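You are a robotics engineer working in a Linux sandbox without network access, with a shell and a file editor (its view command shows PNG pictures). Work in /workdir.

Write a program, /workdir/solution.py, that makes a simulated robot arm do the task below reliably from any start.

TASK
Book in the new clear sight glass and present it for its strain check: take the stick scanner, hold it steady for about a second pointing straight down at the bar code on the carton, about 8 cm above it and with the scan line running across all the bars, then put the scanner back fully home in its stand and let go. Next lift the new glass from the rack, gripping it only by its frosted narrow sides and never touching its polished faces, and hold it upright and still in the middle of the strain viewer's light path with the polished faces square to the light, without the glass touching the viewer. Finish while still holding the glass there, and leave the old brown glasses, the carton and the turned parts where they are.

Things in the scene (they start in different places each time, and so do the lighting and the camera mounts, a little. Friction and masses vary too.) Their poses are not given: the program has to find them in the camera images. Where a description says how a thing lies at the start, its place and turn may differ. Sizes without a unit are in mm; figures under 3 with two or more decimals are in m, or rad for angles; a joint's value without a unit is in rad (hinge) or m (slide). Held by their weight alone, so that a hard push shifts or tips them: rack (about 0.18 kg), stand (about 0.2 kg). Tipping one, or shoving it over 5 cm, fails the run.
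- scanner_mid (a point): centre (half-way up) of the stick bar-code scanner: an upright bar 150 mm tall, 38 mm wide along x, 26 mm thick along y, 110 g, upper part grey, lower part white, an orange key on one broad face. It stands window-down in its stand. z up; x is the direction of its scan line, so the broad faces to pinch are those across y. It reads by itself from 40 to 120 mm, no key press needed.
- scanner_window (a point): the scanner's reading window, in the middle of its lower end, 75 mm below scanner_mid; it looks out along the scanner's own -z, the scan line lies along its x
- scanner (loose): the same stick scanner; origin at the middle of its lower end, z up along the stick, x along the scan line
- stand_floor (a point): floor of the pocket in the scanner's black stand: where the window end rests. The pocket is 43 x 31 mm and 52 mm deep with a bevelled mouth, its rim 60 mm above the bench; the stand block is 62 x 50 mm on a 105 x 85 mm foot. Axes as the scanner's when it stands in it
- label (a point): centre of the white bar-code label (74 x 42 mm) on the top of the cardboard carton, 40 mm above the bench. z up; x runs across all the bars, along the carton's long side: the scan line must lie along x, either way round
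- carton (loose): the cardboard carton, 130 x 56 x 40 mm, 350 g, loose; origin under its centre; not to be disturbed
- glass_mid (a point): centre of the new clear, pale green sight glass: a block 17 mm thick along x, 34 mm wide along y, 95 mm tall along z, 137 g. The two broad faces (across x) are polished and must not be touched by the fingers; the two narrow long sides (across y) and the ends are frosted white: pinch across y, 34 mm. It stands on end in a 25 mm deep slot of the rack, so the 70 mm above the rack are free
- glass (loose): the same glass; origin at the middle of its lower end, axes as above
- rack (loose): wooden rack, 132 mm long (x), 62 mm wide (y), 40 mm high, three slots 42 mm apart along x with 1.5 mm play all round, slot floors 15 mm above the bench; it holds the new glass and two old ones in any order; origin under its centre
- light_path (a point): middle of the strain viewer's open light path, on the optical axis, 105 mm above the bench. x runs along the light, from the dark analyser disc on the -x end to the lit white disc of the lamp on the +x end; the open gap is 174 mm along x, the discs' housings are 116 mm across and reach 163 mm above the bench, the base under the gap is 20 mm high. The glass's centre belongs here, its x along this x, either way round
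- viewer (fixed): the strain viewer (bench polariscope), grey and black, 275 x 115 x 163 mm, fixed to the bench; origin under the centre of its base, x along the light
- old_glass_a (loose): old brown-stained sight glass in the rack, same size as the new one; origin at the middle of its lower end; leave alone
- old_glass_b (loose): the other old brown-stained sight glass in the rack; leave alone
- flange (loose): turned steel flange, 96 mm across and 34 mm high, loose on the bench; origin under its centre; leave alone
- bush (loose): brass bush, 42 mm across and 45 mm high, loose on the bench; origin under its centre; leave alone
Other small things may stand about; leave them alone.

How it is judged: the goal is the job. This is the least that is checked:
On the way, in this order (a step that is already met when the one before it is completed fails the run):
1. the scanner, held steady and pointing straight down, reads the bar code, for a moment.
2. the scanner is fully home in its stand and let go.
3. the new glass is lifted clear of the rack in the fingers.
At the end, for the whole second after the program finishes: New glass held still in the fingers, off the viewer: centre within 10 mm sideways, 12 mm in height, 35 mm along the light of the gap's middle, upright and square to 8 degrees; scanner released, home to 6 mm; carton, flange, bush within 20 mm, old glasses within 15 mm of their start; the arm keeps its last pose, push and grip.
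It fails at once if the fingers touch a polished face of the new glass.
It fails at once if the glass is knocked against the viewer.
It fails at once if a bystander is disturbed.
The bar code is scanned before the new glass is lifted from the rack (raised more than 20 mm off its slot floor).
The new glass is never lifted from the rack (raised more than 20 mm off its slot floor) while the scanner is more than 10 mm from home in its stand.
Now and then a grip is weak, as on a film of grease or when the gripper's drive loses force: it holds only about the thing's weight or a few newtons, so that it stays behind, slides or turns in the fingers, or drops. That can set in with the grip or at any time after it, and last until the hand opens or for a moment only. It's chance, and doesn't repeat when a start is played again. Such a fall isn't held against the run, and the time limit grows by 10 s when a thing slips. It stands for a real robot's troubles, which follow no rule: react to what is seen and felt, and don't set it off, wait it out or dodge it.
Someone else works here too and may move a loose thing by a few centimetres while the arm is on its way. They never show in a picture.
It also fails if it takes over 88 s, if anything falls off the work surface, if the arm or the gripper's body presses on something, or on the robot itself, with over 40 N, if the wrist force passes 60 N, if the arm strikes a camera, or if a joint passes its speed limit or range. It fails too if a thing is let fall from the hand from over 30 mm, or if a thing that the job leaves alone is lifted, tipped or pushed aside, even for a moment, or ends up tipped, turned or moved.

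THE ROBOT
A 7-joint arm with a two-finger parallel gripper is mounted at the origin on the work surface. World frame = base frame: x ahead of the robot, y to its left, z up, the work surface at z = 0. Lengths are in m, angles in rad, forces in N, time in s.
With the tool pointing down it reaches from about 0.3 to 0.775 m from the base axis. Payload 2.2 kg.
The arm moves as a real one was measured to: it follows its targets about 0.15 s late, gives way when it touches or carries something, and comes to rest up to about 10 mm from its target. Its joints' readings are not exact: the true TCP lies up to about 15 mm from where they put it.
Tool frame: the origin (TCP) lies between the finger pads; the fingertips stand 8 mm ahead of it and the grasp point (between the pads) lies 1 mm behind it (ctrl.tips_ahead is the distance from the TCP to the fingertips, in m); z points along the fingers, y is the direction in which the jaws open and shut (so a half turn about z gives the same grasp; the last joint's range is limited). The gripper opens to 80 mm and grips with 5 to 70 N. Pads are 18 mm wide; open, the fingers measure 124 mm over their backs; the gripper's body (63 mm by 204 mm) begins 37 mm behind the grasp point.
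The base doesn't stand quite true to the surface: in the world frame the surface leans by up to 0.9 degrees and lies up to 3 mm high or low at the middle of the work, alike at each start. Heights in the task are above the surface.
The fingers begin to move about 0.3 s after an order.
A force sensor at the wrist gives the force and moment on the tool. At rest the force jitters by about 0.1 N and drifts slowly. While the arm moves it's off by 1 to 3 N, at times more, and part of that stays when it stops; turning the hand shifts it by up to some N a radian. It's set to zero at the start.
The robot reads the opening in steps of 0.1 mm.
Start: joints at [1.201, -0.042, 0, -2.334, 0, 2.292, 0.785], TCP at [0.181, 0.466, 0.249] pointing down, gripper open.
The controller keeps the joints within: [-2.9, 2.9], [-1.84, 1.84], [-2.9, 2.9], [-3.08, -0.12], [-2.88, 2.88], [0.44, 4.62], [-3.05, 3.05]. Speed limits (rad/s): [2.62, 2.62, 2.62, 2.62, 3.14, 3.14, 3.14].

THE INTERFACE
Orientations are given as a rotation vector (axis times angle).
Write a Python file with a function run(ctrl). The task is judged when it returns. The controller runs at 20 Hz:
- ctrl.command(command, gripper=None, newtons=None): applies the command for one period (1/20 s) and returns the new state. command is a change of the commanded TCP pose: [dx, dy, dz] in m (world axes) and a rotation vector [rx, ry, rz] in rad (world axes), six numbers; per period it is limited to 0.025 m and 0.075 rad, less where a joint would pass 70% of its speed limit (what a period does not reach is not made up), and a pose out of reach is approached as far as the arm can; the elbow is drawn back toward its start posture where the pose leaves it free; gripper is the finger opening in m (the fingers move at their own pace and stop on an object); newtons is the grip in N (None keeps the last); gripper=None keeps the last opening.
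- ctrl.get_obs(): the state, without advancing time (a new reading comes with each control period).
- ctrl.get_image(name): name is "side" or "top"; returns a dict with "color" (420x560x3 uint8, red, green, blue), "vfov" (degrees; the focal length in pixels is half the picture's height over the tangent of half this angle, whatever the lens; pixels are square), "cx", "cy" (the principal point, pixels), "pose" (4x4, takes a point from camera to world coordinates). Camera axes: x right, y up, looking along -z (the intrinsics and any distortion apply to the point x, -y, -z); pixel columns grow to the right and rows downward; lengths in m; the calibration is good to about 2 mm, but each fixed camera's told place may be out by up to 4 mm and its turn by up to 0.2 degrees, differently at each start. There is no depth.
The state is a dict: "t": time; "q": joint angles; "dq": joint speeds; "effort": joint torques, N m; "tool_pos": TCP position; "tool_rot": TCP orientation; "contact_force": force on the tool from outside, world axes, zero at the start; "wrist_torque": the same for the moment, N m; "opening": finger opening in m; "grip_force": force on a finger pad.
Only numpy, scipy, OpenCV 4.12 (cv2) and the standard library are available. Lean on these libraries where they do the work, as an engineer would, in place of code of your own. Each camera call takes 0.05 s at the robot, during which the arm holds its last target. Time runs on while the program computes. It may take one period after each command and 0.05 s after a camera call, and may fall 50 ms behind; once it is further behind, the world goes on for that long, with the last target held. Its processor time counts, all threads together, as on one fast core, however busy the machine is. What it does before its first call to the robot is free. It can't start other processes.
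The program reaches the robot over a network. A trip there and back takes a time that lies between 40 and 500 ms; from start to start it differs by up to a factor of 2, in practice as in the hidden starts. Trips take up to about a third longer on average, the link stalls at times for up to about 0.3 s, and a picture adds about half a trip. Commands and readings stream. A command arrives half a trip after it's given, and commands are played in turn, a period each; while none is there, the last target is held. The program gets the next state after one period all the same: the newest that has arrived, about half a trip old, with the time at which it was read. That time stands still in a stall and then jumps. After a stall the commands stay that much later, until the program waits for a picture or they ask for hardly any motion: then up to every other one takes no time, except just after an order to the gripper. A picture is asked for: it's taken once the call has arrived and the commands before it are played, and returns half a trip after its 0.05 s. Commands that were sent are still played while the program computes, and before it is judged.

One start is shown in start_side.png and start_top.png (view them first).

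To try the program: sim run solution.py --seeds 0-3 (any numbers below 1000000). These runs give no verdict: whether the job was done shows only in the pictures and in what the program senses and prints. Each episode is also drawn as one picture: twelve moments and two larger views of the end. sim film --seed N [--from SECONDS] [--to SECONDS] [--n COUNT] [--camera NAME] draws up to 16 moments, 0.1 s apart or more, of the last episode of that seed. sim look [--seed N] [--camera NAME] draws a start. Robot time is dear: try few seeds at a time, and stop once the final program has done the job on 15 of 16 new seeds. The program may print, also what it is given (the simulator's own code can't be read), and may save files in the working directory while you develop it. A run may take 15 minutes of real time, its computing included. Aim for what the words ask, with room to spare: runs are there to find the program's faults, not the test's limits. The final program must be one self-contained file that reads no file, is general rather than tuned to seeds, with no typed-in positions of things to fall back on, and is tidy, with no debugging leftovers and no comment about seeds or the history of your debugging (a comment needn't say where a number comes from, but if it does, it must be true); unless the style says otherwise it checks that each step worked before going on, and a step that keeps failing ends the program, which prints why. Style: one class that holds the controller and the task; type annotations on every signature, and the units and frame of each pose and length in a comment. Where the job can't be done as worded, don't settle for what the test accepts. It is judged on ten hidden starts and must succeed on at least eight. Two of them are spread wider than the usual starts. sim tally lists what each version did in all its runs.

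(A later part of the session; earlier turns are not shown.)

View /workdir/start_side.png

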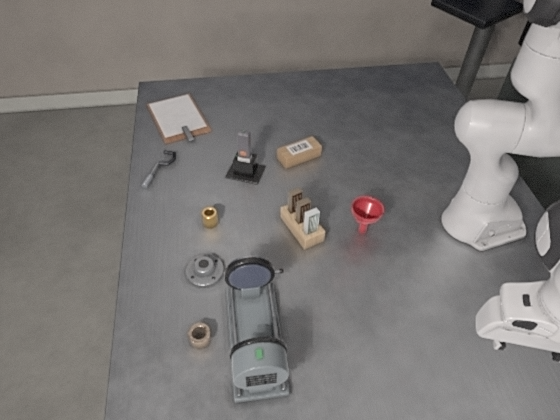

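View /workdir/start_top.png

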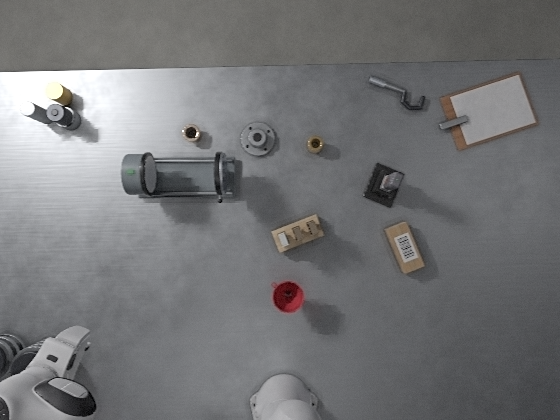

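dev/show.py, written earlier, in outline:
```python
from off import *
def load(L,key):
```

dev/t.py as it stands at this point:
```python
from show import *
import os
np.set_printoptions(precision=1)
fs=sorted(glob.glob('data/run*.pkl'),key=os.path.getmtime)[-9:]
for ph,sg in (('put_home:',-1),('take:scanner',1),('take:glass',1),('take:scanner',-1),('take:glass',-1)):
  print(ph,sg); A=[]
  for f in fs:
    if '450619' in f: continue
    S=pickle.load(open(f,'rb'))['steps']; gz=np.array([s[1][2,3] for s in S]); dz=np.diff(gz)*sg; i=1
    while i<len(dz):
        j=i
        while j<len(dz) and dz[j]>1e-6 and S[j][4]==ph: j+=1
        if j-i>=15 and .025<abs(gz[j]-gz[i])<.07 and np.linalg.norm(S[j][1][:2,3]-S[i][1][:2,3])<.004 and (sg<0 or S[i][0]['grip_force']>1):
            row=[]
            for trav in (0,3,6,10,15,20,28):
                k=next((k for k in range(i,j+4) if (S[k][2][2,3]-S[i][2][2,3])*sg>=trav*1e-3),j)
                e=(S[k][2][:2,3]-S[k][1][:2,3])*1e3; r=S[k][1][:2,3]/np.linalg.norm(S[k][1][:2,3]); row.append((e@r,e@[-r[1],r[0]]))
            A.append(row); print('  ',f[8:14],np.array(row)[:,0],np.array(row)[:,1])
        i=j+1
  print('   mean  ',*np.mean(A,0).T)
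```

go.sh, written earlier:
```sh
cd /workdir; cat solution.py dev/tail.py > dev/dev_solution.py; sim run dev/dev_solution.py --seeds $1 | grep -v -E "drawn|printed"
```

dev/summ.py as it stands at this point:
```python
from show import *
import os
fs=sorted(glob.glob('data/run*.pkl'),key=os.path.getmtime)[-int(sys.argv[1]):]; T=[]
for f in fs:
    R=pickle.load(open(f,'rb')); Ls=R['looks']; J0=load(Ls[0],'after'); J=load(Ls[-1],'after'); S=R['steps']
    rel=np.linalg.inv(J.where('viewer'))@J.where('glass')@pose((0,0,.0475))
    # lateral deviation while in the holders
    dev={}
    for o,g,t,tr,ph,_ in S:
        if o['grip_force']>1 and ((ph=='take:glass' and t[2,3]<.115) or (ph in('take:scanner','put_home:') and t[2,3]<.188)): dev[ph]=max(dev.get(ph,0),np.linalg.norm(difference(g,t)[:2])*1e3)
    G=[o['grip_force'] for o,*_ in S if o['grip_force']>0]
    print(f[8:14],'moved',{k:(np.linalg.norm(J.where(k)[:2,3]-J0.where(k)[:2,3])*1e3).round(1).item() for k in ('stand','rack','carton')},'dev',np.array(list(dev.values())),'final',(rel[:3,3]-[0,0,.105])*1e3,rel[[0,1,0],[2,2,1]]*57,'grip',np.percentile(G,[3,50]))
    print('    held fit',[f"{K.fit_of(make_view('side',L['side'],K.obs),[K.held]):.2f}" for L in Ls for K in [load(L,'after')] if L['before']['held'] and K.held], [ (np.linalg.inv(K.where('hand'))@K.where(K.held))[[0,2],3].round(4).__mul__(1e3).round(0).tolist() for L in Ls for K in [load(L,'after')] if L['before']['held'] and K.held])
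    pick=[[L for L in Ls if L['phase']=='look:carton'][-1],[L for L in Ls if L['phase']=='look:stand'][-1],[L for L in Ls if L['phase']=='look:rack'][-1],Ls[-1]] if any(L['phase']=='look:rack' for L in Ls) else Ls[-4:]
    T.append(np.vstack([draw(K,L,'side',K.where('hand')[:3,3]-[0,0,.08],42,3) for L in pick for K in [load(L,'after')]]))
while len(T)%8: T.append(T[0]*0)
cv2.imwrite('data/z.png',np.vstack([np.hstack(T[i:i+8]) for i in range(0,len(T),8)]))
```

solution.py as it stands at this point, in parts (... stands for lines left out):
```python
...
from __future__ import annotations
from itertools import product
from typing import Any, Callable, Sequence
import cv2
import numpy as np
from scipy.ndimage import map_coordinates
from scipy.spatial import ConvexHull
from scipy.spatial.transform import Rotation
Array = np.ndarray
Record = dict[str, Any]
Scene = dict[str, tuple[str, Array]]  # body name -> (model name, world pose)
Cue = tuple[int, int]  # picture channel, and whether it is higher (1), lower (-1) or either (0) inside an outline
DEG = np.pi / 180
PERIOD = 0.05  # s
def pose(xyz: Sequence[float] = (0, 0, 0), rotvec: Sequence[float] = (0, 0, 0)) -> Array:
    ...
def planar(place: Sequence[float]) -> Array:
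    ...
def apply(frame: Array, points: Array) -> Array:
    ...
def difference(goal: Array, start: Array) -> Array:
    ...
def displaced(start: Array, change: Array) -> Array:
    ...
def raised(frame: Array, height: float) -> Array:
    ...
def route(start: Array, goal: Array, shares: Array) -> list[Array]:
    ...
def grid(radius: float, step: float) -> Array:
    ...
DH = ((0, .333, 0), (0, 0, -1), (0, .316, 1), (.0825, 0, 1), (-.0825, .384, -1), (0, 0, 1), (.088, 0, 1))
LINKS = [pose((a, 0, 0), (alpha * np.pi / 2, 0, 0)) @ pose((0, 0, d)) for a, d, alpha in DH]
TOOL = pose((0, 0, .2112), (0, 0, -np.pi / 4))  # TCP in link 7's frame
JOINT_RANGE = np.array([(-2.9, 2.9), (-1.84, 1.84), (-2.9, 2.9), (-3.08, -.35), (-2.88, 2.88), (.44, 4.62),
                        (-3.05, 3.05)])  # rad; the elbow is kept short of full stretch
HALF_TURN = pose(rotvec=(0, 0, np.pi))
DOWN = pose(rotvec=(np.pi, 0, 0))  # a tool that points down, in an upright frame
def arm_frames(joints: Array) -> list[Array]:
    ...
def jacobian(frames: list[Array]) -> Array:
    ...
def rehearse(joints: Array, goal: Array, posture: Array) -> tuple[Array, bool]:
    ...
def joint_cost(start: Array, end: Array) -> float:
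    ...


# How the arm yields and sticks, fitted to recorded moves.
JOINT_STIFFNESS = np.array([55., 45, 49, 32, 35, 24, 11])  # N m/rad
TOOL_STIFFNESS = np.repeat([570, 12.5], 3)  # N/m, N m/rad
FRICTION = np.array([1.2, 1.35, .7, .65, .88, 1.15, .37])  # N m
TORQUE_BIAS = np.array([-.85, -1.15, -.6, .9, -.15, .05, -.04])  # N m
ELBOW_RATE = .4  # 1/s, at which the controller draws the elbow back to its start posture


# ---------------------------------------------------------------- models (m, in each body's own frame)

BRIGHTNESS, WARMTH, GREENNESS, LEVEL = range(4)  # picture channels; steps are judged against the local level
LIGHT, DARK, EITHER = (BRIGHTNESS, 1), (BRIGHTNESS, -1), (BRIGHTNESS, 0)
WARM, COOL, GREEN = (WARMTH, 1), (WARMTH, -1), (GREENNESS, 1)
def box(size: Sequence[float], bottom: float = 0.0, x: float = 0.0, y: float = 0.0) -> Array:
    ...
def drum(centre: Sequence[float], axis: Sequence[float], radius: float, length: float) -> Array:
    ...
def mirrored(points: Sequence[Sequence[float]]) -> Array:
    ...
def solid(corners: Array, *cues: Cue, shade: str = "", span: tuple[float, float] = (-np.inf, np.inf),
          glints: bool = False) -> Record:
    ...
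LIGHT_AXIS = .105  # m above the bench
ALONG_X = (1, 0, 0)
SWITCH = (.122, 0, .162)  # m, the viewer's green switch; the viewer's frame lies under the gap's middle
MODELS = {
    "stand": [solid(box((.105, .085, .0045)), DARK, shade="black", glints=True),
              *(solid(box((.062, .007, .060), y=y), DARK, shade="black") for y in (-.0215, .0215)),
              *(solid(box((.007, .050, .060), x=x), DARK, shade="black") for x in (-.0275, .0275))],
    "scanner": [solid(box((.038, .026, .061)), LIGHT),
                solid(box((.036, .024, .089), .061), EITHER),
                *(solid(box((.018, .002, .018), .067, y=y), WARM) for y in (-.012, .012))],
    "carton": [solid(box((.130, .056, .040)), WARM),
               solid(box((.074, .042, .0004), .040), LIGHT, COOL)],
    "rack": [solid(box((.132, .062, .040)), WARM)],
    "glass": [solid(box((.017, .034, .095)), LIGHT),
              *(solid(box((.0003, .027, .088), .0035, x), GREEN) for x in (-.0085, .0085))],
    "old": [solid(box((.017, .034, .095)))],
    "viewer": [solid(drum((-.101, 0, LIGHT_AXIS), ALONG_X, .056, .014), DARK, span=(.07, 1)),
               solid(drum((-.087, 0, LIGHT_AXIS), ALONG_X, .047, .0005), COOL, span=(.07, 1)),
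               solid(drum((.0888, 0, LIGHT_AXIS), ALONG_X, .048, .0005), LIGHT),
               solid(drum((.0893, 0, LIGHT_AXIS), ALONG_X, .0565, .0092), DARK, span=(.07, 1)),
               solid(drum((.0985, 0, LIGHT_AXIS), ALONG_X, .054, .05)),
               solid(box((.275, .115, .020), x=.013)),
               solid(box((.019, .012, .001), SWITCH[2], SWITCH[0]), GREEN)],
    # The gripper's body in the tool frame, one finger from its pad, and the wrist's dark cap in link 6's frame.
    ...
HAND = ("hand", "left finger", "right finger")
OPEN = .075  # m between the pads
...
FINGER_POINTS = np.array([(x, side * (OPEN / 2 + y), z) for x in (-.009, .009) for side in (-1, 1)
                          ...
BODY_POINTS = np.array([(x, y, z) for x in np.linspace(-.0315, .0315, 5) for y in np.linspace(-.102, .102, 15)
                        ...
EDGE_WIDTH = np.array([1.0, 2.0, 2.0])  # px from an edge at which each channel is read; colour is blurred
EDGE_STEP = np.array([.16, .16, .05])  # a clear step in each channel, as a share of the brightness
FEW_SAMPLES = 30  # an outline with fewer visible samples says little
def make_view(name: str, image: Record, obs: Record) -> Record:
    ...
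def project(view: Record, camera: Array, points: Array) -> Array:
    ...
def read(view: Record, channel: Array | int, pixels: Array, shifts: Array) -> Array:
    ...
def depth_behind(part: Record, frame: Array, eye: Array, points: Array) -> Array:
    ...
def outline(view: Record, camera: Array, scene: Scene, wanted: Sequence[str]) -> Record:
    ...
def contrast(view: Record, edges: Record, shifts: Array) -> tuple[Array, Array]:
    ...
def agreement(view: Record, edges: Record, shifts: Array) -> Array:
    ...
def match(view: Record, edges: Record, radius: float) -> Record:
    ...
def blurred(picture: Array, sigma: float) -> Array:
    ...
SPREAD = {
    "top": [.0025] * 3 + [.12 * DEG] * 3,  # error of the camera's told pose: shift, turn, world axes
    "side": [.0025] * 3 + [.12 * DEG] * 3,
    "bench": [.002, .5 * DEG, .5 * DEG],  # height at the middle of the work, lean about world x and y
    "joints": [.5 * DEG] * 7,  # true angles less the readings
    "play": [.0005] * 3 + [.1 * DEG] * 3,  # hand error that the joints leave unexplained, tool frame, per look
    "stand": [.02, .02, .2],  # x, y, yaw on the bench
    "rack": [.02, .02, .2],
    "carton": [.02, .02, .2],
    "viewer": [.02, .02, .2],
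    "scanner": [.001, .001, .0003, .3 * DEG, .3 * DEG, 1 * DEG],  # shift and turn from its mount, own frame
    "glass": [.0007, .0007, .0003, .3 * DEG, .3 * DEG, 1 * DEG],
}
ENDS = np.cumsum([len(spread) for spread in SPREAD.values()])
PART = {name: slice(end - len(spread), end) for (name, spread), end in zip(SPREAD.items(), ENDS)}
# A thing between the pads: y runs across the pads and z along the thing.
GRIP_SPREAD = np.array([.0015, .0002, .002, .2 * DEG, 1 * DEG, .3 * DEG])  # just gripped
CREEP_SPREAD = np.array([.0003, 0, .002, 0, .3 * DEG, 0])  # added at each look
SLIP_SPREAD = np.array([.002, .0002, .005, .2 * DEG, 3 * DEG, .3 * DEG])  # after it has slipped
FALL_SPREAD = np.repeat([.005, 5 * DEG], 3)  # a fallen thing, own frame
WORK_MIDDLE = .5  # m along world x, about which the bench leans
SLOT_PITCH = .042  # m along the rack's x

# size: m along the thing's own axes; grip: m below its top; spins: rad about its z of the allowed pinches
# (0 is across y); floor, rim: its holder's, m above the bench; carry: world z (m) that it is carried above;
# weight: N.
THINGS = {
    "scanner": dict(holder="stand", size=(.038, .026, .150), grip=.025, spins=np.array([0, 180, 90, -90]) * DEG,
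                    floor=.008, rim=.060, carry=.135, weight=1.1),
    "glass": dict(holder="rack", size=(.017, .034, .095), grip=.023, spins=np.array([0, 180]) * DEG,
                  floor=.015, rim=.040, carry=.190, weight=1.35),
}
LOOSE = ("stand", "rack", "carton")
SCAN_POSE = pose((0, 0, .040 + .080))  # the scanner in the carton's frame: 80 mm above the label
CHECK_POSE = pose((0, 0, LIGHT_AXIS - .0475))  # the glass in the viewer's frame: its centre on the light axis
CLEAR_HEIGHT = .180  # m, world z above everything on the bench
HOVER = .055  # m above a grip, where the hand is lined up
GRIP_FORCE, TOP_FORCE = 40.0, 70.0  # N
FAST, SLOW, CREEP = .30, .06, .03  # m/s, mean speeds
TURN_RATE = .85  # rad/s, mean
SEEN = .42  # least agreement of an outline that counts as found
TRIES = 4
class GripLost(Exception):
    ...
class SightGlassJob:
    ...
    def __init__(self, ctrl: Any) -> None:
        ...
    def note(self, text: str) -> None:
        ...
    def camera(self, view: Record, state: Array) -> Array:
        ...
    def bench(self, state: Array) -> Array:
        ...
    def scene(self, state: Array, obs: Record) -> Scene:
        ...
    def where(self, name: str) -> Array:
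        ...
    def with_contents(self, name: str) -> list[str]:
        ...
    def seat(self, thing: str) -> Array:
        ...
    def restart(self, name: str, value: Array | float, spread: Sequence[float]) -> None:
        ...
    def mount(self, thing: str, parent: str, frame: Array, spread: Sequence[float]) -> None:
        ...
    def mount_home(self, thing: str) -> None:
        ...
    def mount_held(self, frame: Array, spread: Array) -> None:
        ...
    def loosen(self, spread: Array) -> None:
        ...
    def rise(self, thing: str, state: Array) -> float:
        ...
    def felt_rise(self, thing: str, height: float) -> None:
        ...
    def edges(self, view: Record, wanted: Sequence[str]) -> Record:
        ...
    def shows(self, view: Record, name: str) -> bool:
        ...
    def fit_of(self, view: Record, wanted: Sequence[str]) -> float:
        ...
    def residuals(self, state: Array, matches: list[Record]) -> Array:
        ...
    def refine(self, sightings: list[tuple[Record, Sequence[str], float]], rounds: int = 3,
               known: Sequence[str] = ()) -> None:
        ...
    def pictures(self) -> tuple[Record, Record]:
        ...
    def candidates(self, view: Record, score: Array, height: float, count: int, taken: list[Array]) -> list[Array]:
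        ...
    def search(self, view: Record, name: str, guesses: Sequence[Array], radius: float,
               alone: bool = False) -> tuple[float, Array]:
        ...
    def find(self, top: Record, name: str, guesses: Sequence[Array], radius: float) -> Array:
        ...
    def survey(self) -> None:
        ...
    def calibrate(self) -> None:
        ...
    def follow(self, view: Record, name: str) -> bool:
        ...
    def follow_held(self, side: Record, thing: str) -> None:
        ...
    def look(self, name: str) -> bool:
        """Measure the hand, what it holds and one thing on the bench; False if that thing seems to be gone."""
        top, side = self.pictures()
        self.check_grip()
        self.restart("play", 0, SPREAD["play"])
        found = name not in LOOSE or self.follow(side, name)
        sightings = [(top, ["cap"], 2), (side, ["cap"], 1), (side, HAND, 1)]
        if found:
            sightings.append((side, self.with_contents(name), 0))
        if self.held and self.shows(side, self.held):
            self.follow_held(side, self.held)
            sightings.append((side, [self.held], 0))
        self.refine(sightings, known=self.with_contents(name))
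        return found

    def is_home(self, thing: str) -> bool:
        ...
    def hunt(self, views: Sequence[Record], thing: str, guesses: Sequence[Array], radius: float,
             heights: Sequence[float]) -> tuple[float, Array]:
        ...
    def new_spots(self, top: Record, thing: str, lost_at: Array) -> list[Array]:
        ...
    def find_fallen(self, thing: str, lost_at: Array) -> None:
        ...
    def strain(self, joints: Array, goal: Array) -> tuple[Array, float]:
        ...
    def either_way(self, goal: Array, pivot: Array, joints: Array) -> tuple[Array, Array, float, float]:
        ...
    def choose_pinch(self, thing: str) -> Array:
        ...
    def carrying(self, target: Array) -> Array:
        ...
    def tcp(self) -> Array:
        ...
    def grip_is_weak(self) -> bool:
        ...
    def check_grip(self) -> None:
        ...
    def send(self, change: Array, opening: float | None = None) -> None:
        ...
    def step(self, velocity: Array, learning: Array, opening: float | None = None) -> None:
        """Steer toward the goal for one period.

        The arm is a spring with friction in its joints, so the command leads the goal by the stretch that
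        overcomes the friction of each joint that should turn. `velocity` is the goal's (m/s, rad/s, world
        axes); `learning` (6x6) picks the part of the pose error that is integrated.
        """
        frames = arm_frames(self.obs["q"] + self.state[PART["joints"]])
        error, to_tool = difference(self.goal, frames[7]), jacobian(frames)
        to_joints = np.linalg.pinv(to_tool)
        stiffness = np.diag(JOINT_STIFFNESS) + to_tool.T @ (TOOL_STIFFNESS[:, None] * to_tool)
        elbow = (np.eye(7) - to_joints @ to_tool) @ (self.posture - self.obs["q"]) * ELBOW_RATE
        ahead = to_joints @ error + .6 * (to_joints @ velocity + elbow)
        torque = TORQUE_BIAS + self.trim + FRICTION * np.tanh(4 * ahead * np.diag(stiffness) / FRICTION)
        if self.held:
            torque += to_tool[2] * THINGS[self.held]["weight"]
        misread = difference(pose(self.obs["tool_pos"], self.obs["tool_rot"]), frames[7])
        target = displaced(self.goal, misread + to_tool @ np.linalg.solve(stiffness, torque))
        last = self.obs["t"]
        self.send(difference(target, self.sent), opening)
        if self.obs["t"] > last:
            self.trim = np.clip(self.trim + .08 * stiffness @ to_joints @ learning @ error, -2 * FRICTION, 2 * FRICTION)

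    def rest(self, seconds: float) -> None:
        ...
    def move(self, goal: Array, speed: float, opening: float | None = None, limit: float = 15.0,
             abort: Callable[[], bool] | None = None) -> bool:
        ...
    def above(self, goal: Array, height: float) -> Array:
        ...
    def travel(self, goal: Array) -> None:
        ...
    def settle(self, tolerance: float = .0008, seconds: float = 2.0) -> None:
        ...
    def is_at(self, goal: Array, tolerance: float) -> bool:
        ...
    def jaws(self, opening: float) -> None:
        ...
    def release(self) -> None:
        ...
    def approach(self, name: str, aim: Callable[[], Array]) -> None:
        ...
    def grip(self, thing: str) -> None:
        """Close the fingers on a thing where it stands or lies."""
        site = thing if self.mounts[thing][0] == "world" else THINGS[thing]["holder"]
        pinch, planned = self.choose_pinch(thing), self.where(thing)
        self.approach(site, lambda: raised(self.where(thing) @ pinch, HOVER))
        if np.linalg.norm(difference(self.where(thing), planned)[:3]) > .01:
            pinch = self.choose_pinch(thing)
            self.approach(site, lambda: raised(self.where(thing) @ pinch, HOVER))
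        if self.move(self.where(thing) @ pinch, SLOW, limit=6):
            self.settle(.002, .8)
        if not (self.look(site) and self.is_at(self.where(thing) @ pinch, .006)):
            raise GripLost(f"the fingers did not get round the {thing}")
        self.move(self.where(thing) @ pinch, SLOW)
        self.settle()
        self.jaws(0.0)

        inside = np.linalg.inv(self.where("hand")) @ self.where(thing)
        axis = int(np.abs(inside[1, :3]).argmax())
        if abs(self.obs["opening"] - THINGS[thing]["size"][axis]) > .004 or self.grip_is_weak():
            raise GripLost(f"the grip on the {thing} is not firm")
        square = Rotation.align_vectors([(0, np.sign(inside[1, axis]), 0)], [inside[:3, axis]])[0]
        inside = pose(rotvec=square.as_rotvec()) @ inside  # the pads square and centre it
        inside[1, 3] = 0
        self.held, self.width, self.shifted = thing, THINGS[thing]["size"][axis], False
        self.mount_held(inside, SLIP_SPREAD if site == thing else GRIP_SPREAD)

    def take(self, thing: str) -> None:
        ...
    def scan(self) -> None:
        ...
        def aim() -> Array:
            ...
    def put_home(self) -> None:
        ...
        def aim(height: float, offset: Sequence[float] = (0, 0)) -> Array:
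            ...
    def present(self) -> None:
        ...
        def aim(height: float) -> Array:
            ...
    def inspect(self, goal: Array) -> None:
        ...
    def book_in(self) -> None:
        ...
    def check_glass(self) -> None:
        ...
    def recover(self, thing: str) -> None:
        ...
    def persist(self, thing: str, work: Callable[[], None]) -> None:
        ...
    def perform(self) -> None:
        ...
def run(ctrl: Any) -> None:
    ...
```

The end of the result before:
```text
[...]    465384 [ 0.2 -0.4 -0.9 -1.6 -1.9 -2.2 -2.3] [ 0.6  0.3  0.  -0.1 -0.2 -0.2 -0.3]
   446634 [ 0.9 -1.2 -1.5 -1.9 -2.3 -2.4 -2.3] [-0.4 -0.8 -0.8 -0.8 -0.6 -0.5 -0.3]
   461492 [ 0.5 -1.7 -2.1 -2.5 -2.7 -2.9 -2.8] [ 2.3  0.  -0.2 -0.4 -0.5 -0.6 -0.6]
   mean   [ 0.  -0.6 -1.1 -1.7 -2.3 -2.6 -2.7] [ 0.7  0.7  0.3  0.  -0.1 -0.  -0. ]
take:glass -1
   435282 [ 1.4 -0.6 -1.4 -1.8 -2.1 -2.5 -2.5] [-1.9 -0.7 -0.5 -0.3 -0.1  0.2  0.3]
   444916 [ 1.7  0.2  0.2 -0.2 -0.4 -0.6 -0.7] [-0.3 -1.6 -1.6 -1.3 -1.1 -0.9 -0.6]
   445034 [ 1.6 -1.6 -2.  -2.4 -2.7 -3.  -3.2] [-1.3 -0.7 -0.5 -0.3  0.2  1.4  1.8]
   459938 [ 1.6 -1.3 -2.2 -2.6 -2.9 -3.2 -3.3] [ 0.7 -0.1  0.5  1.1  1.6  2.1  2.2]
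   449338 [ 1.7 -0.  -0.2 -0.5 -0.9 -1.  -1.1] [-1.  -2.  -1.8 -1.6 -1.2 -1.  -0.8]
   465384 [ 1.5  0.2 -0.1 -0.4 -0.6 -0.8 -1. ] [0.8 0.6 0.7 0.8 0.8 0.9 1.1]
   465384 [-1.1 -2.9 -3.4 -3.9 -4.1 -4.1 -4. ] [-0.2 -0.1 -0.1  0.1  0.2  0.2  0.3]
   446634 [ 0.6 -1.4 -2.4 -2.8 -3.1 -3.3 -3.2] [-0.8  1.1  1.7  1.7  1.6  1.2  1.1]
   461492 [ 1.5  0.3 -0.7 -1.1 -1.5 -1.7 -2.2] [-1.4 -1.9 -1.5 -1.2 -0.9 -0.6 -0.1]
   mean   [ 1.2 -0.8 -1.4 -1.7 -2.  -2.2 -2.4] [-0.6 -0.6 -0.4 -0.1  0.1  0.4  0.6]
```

```bash
cd /workdir && export OMP_NUM_THREADS=1; cp dev/t.py dev/veer.py; python3 - <<'E'
s=open('solution.py').read()
def rep(a,b):
    global s
    assert s.count(a)==1,(a,s.count(a)); s=s.replace(a,b)
rep('''ELBOW_RATE =''','''VEER = .0022  # m that the hand strays toward the base's axis while it goes down
ELBOW_RATE =''')
rep('''        target = displaced(self.goal, misread + to_tool @ np.linalg.solve(stiffness, torque))
''','''        lead = to_tool @ np.linalg.solve(stiffness, torque)
        lead[:2] += VEER * np.tanh(max(-velocity[2], 0) / .01) * self.goal[:2, 3] / np.linalg.norm(self.goal[:2, 3])
        target = displaced(self.goal, misread + lead)
''')
open('solution.py','w').write(s)
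E
python3 dev/show.py 450619 30 66
```

View /workdir/data/z.png

View /workdir/data/z0.png

```text
31.5 look:scanner hand[ 0.7 -0.5 -0.2  0. ]0.69 scanner[ 0.3  0.4  0.1 -0. ]0.57  75.0 0.0 [ 0.7 -1.   0.7]
36.6 look:stand hand[-0.3  0.1 -0.  -0.1]0.73 stand[ 0.1  0.   0.2 -0. ]0.82 scanner[-2.1  0.7 -0.8 -0.3]0.66 [114.2   0.1  44.8] 39.0 38.7 [ 0.6 -0.8 -0.8]
41.4 look:carton hand[-0.6  0.9 -0.4  0.1]0.92 carton[ 0.2 -0.2 -0.1 -0. ]0.79 scanner[-0.6  1.2 -2.2  0.1]0.58 [116.    0.1  45.1] 39.0 38.7 [-0.2 -0.5 -2.1]
43.4 look:carton hand[0.3 0.2 0.5 0. ]0.90 carton[ 0.4 -0.2  0.  -0. ]0.79 scanner[ 0.4  0.1 -0.1 -0. ]0.57 [116.5   0.1  45.4] 39.0 38.7 [-0.4 -0.6 -1.9]
46.7 look:stand hand[-0.2 -0.6 -0.2  0. ]0.59 stand[ 0.1  0.   0.  -0. ]0.86 scanner[-0.3 -0.7 -0.2  0. ]0.39 [116.5   0.1  45.4] 39.0 38.7 [-0.4 -0.2 -1.8]
49.7 look:stand hand[-0.   0.  -0.2  0. ]0.58 stand[ 0.1  2.5 -0.1 -2.4]0.58 scanner[-0.1  0.  -0.2  0. ]0.34 [116.5   0.1  45.4] 39.0 38.7 [-0.3 -0.5 -1.7]
53.3 look:stand hand[-0.  -0.3  0.1 -0. ]0.52 stand[ 0.3 -1.5 -0.   1. ]0.74 scanner[-0.1 -0.4  0.  -0. ]0.29 [116.5   0.1  45.4] 39.0 38.6 [-0.7  0.  -0.6]
57.1 look:stand hand[0.  0.1 0.  0. ]0.56 stand[ 0.1  0.5 -0.  -0.8]0.68 scanner[-0.   0.1  0.   0. ]0.25 [116.6   0.1  45.4] 39.0 38.7 [-0.5 -0.3 -1.5]
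60.6 look:stand hand[ 0.  -0.1  0.  -0. ]0.50 stand[ 0.1 -0.3 -0.   0.6]0.78 scanner[ 0.  -0.2  0.  -0. ]0.33 [116.6   0.1  45.4] 39.0 38.6 [-0.   0.3 -0.1]
64.3 look:stand hand[ 0.  -0.1  0.1  0. ]0.52 stand[ 0.1 -0.6  0.   0.5]0.76 scanner[-0.  -0.2  0.1  0. ]0.31 [116.6   0.1  45.4] 39.0 38.6 [-0.4 -0.6 -0. ]
```

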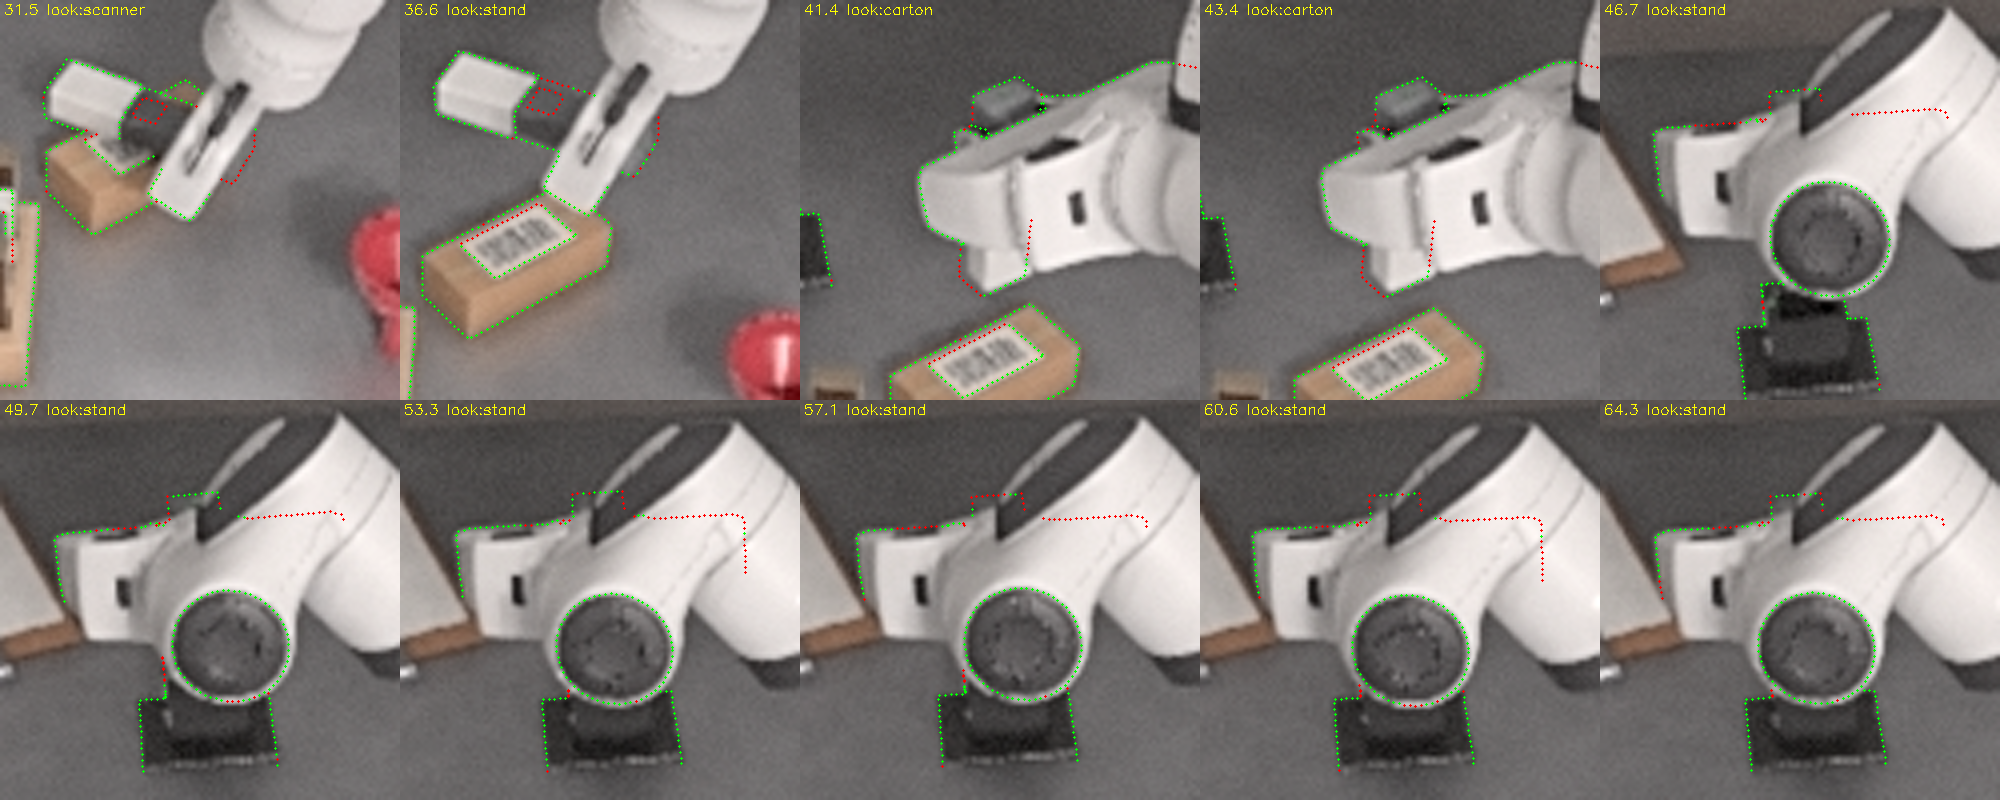

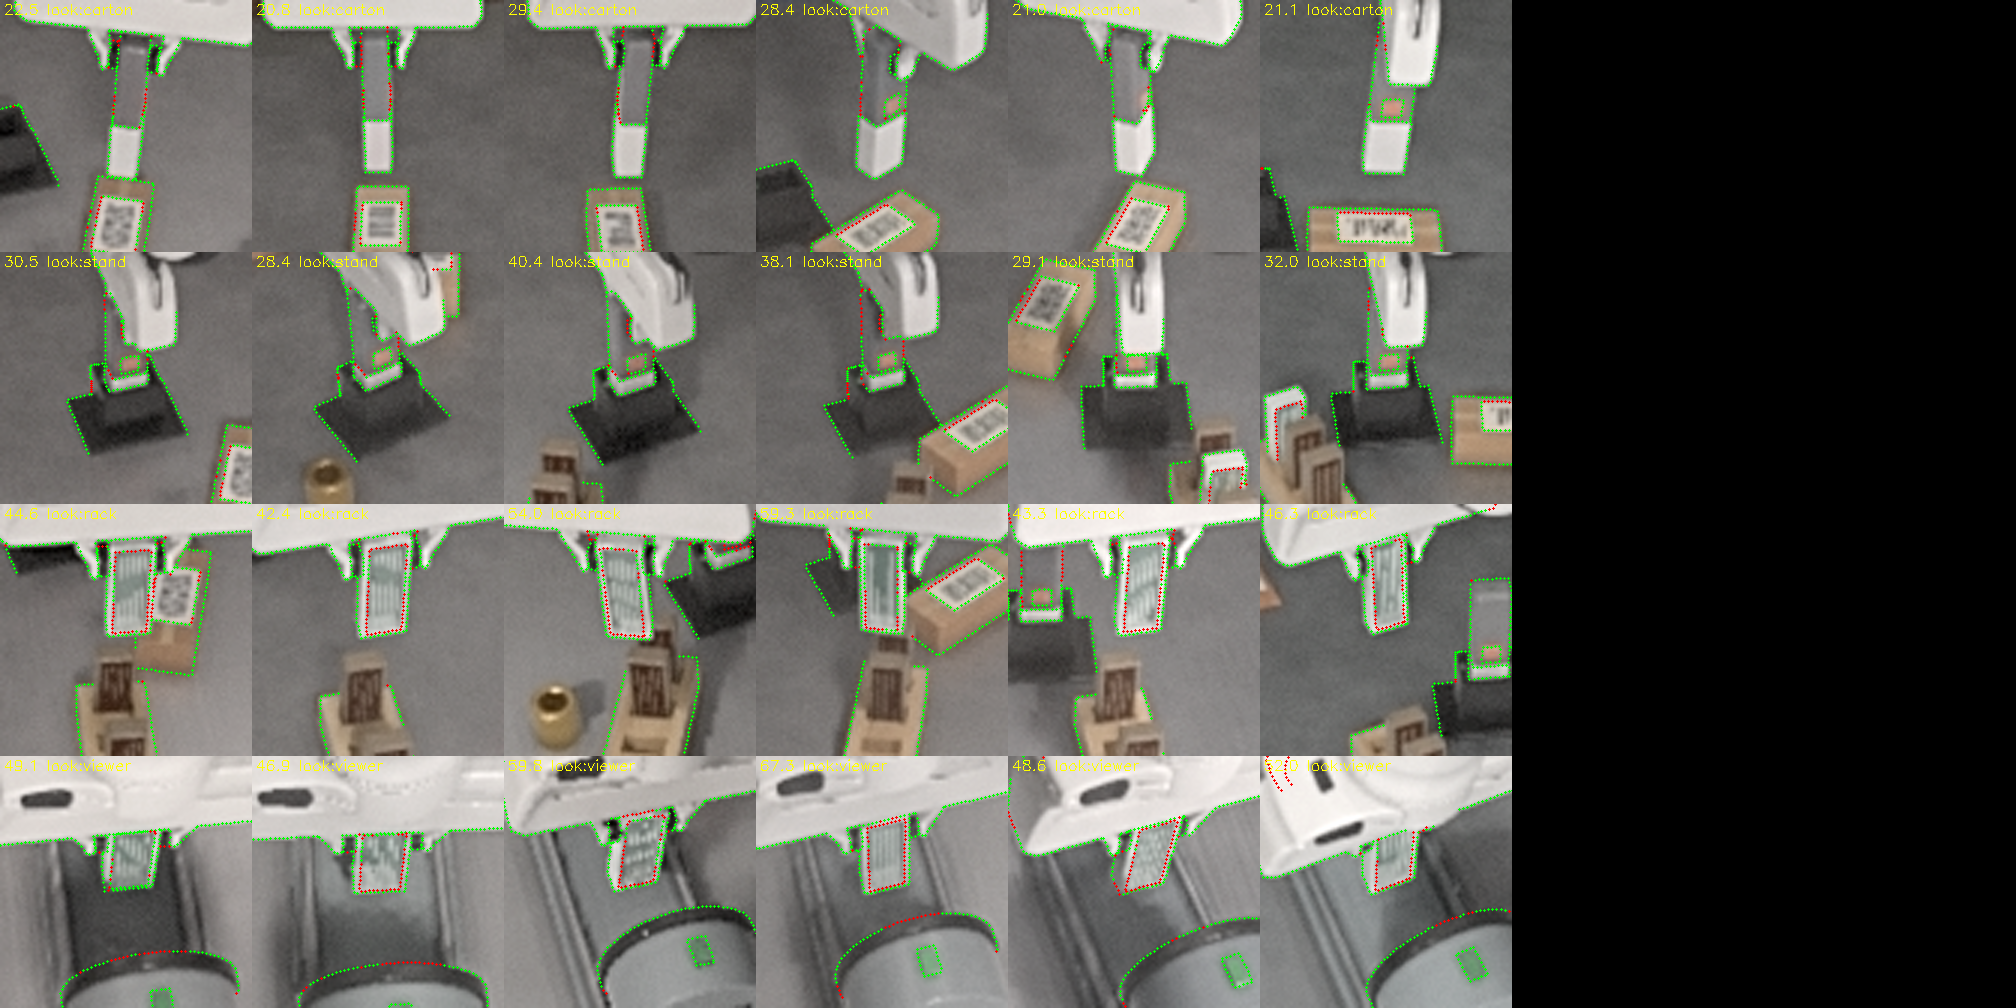

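```bash
cd /workdir && export OMP_NUM_THREADS=1; cat > dev/t.py <<'E'
from show import *
R=pickle.load(open('data/run450619.pkl','rb')); Ls=[L for L in R['looks'] if 36<L['before']['obs']['t']<48]; T=[]
J=load(Ls[0],'before'); J.width=.038; J.loosen(np.array([.002,.001,.002,2*DEG,0,2*DEG]))
for L in Ls:
    J.ctrl=Fake(L['top'],L['side'],L['before']['obs']); J.look(L['phase'][5:]); print(J.state[PART['scanner']]*[1e3,1e3,1e3,57,57,57],J.fit_of(J.pictures()[1],['scanner']),J.fit_of(J.pictures()[0],['scanner']))
    T.append(np.vstack([draw(J,L,c,J.where('hand')[:3,3]-[0,0,.04],50,4) for c in ('side','top')]))
cv2.imwrite('data/z.png',np.hstack(T))
E
python3 dev/t.py
```

View /workdir/data/z.png

```text
[ 0.5  0.5 -1.7 -0.2 -3.8  2.3] 0.6740621328353882 0.3565782308578491
[ 1.9  0.6 -1.2  0.5 -2.6  1.9] 0.4647713005542755 0.5785269141197205
[ 2.3  0.5 -0.9  0.8 -2.4  2.1] 0.4274834096431732 0.5960897207260132
[ 2.3  0.5 -0.9  0.8 -2.4  2.1] 0.44865354895591736 0.7752786874771118
```

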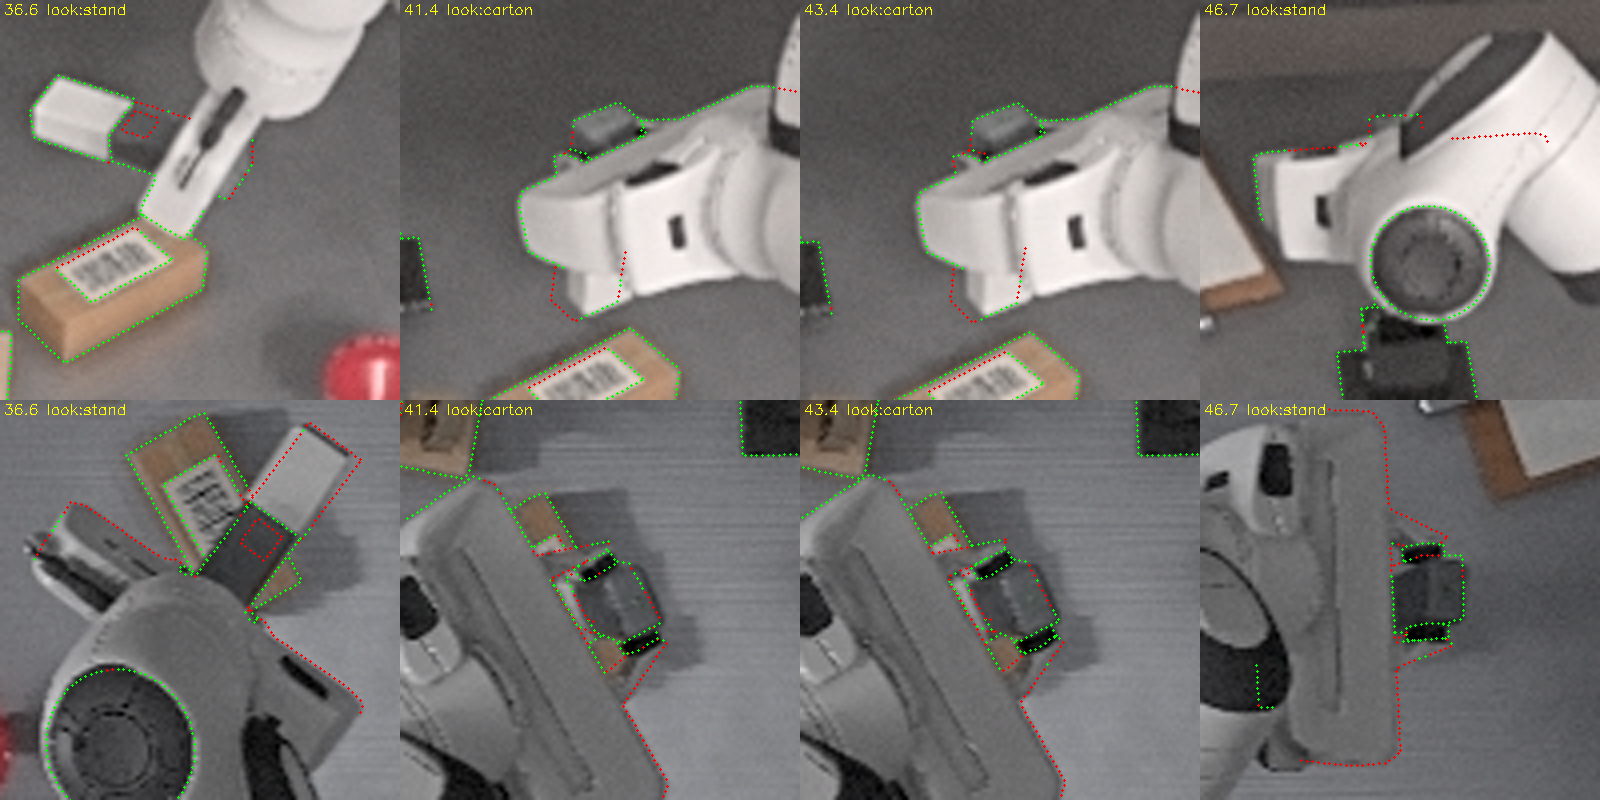

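```bash
cd /workdir && export OMP_NUM_THREADS=1; python3 - <<'E'
s=open('solution.py').read()
def rep(a,b):
    global s
    assert s.count(a)==1,(a,s.count(a)); s=s.replace(a,b)
rep('''            sightings.append((side, [self.held], 0))
''','''            sightings.append((side, [self.held], 0))
        if self.held and abs(self.where(self.held)[2, 2]) < .7:  # it sticks out from under the hand
            sightings.append((top, [self.held], 4))
''')
rep('''FALL_SPREAD =''','''REGRIP_SPREAD = np.array([.002, .001, .005, 2 * DEG, 3 * DEG, 1 * DEG])  # picked up after a fall
FALL_SPREAD =''')
rep("SLIP_SPREAD if site == thing","REGRIP_SPREAD if site == thing")
open('solution.py','w').write(s)
E
sed -i 's/\[.002,.001,.002,2\*DEG,0,2\*DEG\]/[0,.001,0,2*DEG,0,1*DEG]/' dev/t.py; python3 dev/t.py
```

View /workdir/data/z.png

```text
[ 0.3  0.5 -1.7  0.3 -0.8 -0.6] 0.6561939716339111 0.5214409232139587
[ 1.1  0.7 -1.8  0.4 -1.  -0.5] 0.6104970574378967 0.5075702667236328
[ 1.4  0.7 -1.9  0.6 -1.1 -0.5] 0.6151987910270691 0.5323891043663025
[ 1.4  0.7 -1.8  0.6 -1.1 -0.5] 0.3727775514125824 0.7053545117378235
```

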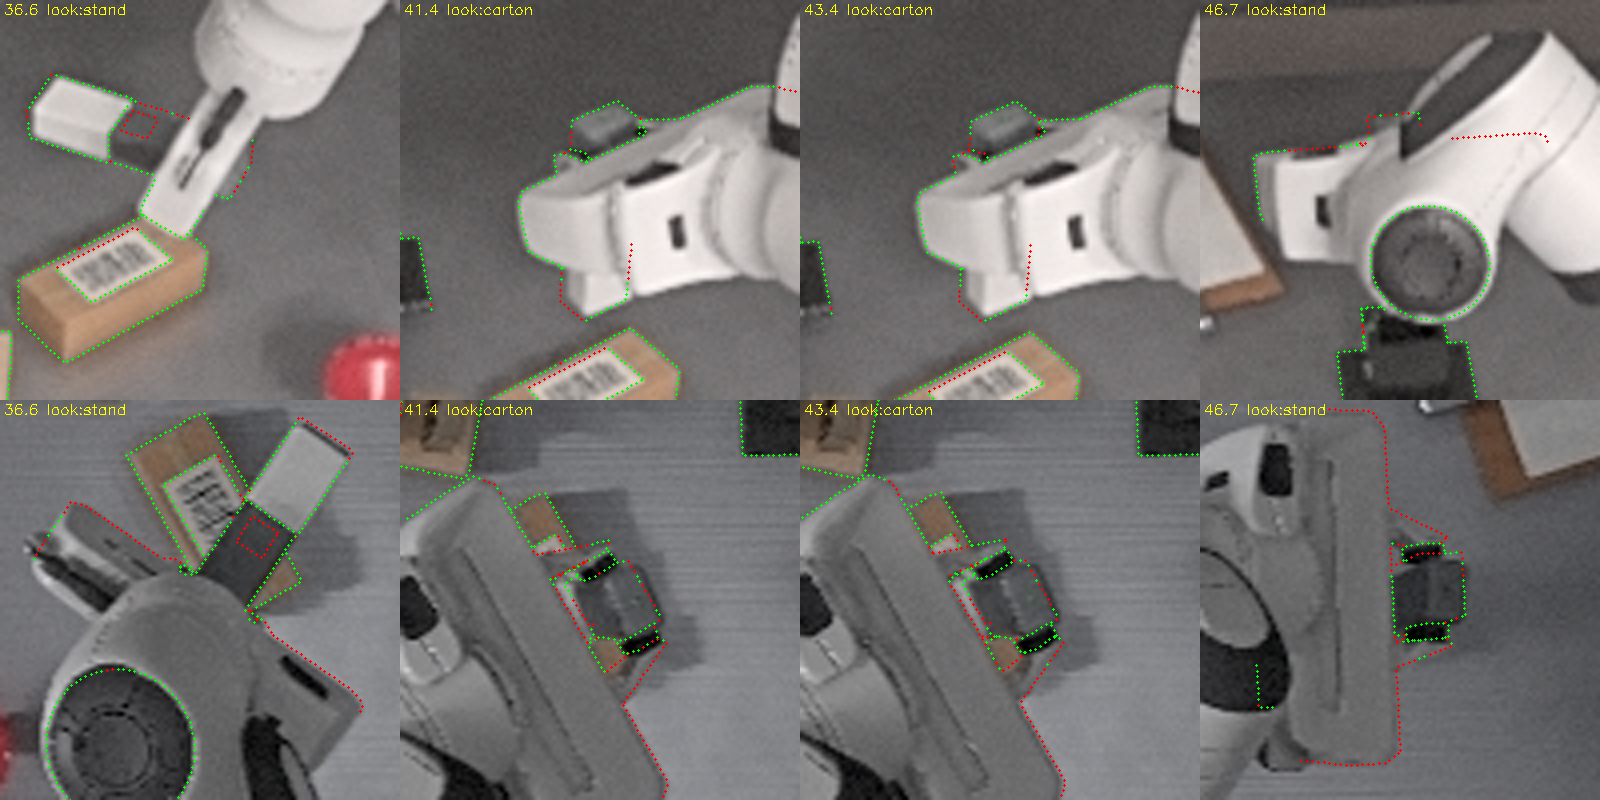

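```bash
cd /workdir && export OMP_NUM_THREADS=1; python3 - <<'E'
s=open('solution.py').read()
def rep(a,b):
    global s
    assert s.count(a)==1,(a,s.count(a)); s=s.replace(a,b)
rep('''            sightings.append((side, [self.held], 0))
        if self.held and abs(self.where(self.held)[2, 2]) < .7:  # it sticks out from under the hand
            sightings.append((top, [self.held], 4))
''','''            slanted = abs(self.mounts[self.held][1][2, 2]) < .9  # then it sticks out from under the hand
            sightings += [(view, [self.held], 3) for view in (top, side)] if slanted else [(side, [self.held], 0)]
''')
open('solution.py','w').write(s)
E
python3 dev/t.py
```

View /workdir/data/z.png

```text
[ 0.3  0.5 -1.7  0.3 -0.8 -0.6] 0.6561939716339111 0.5214409232139587
[ 0.8  0.3 -0.6  0.4 -0.3 -0.5] 0.6274094581604004 0.574763834476471
[ 1.1  0.2 -0.4  0.6 -0.1 -0.6] 0.6445419192314148 0.6011831760406494
[ 1.1  0.2 -0.4  0.6 -0.1 -0.6] 0.3849605321884155 0.7985178232192993
```

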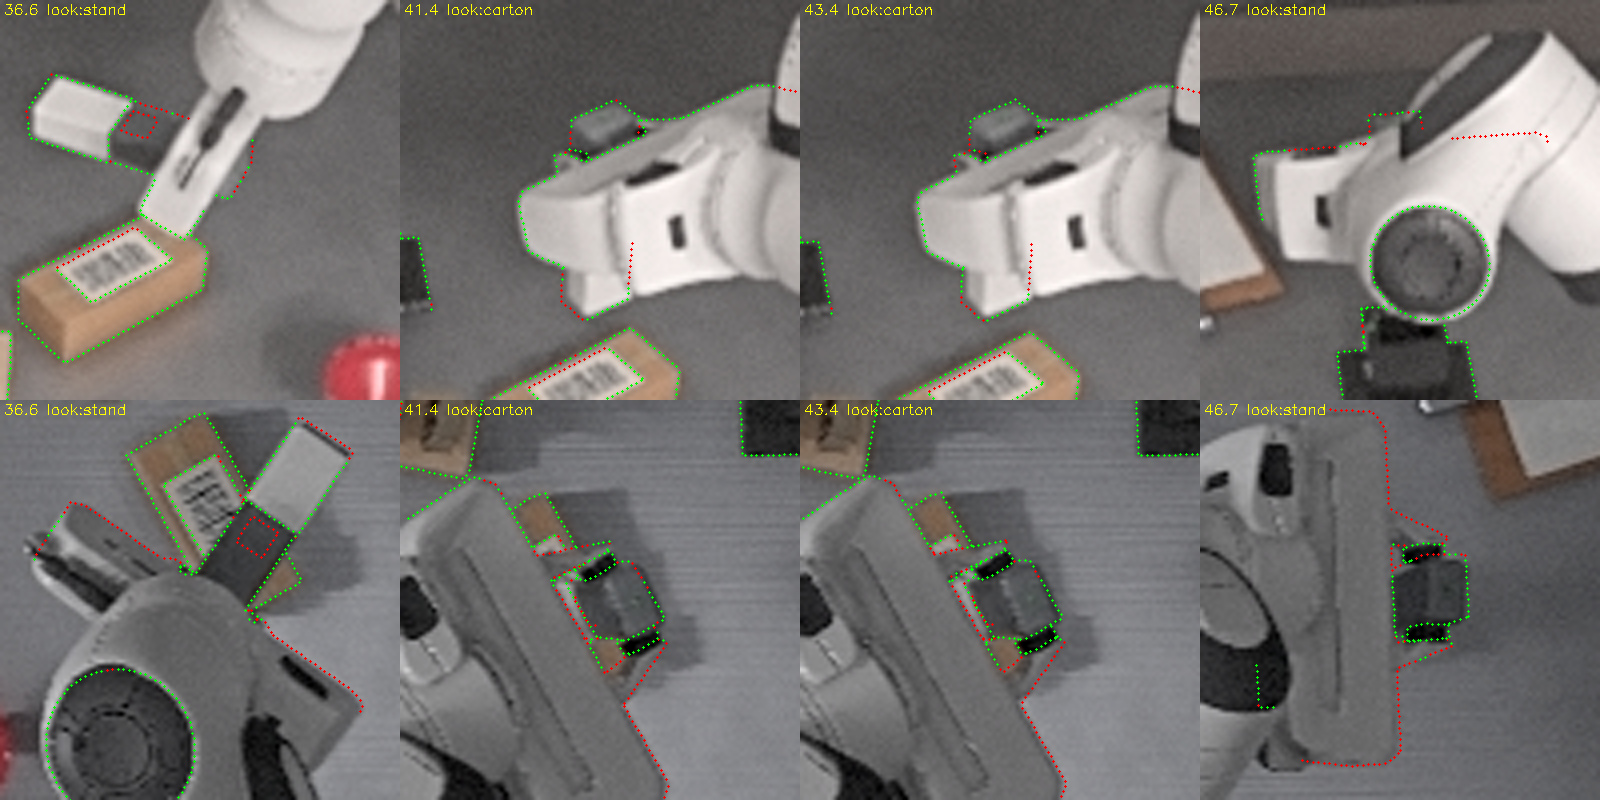

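```bash
cd /workdir && python3 - <<'E'
s=open('dev/tail.py').read()
s=s.replace("_run=run\n",'''_ap=_J.approach; _done=set()
def _approach(s,name,aim):
    k=int(abs(_REC['looks'][0]['top']['pose'][0,3])*1e6); M=eval(open('/workdir/dev/moves.txt').read()).get(k,{}); key=_ph[-1]
    if key in M and key not in _done:
        _done.add(key); s.state[PART[name]]+=np.array(M[key])*(1e-3,1e-3,DEG); print('   [moved]',key,name)
    return _ap(s,name,aim)
_J.approach=_approach
_run=run
''')
open('dev/tail.py','w').write(s)
E
cat > dev/moves.txt <<'E'
{435282:{'take:scanner':(30,-20,10),'scan:':(-20,35,-15),'take:glass':(25,25,8)},
 444916:{'take:scanner':(-5,-40,0),'put_home:':(10,35,-12),'take:glass':(-10,-35,-15)}}
E
bash dev/go.sh 0-2
```

```text
seed 0: ran (24.52 s, 3.57 s of it while the program computed)
  peaks (forces smoothed over 0.04 s; joint_speed as a share of its limit): {'wrist_N': 2.81, 'joint_speed': 0.47}
       [fault] 14.0 scan:
    14.1 s: the grip is giving: squeezing harder
    14.9 s: the scanner has slipped out of the fingers
    stopped: there is no safe way to grip the scanner where it is
    id 450619 survey:0-0 calibrate:0-4 take:scanner4-13 scan:13-15 is_home:scanner17-17 is_home:scanner21-21 find_fallen:scanner21-21 recover:scanner15-21 take:scanner21-21
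seed 1: ran (51.92 s, 4.17 s of it while the program computed)
  peaks (forces smoothed over 0.04 s; joint_speed as a share of its limit): {'wrist_N': 3.35, 'joint_speed': 0.39}
       [moved] take:scanner stand
    7.2 s: the stand seems to have moved
       [moved] scan: carton
    18.0 s: the carton seems to have moved
       [moved] take:glass rack
    34.9 s: the rack seems to have moved
    42.1 s: the grip is giving: squeezing harder
    done: the glass is held in the light path
    id 435282 survey:0-0 calibrate:0-5 take:scanner5-15 scan:15-22 put_home:22-31 is_home:scanner31-31 take:glass31-45 present:45-50
seed 2: ran (56.36 s, 3.6 s of it while the program computed)
  peaks (forces smoothed over 0.04 s; joint_speed as a share of its limit): {'wrist_N': 5.89, 'joint_speed': 0.3}
       [moved] take:scanner stand
    7.9 s: the stand seems to have moved
       [moved] put_home: stand
    26.3 s: the stand seems to have moved
       [moved] take:glass rack
    39.4 s: the rack seems to have moved
    done: the glass is held in the light path
    id 444916 survey:0-0 calibrate:0-5 take:scanner5-16 scan:16-23 put_home:23-35 is_home:scanner35-36 take:glass36-49 present:49-55
3 run
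```

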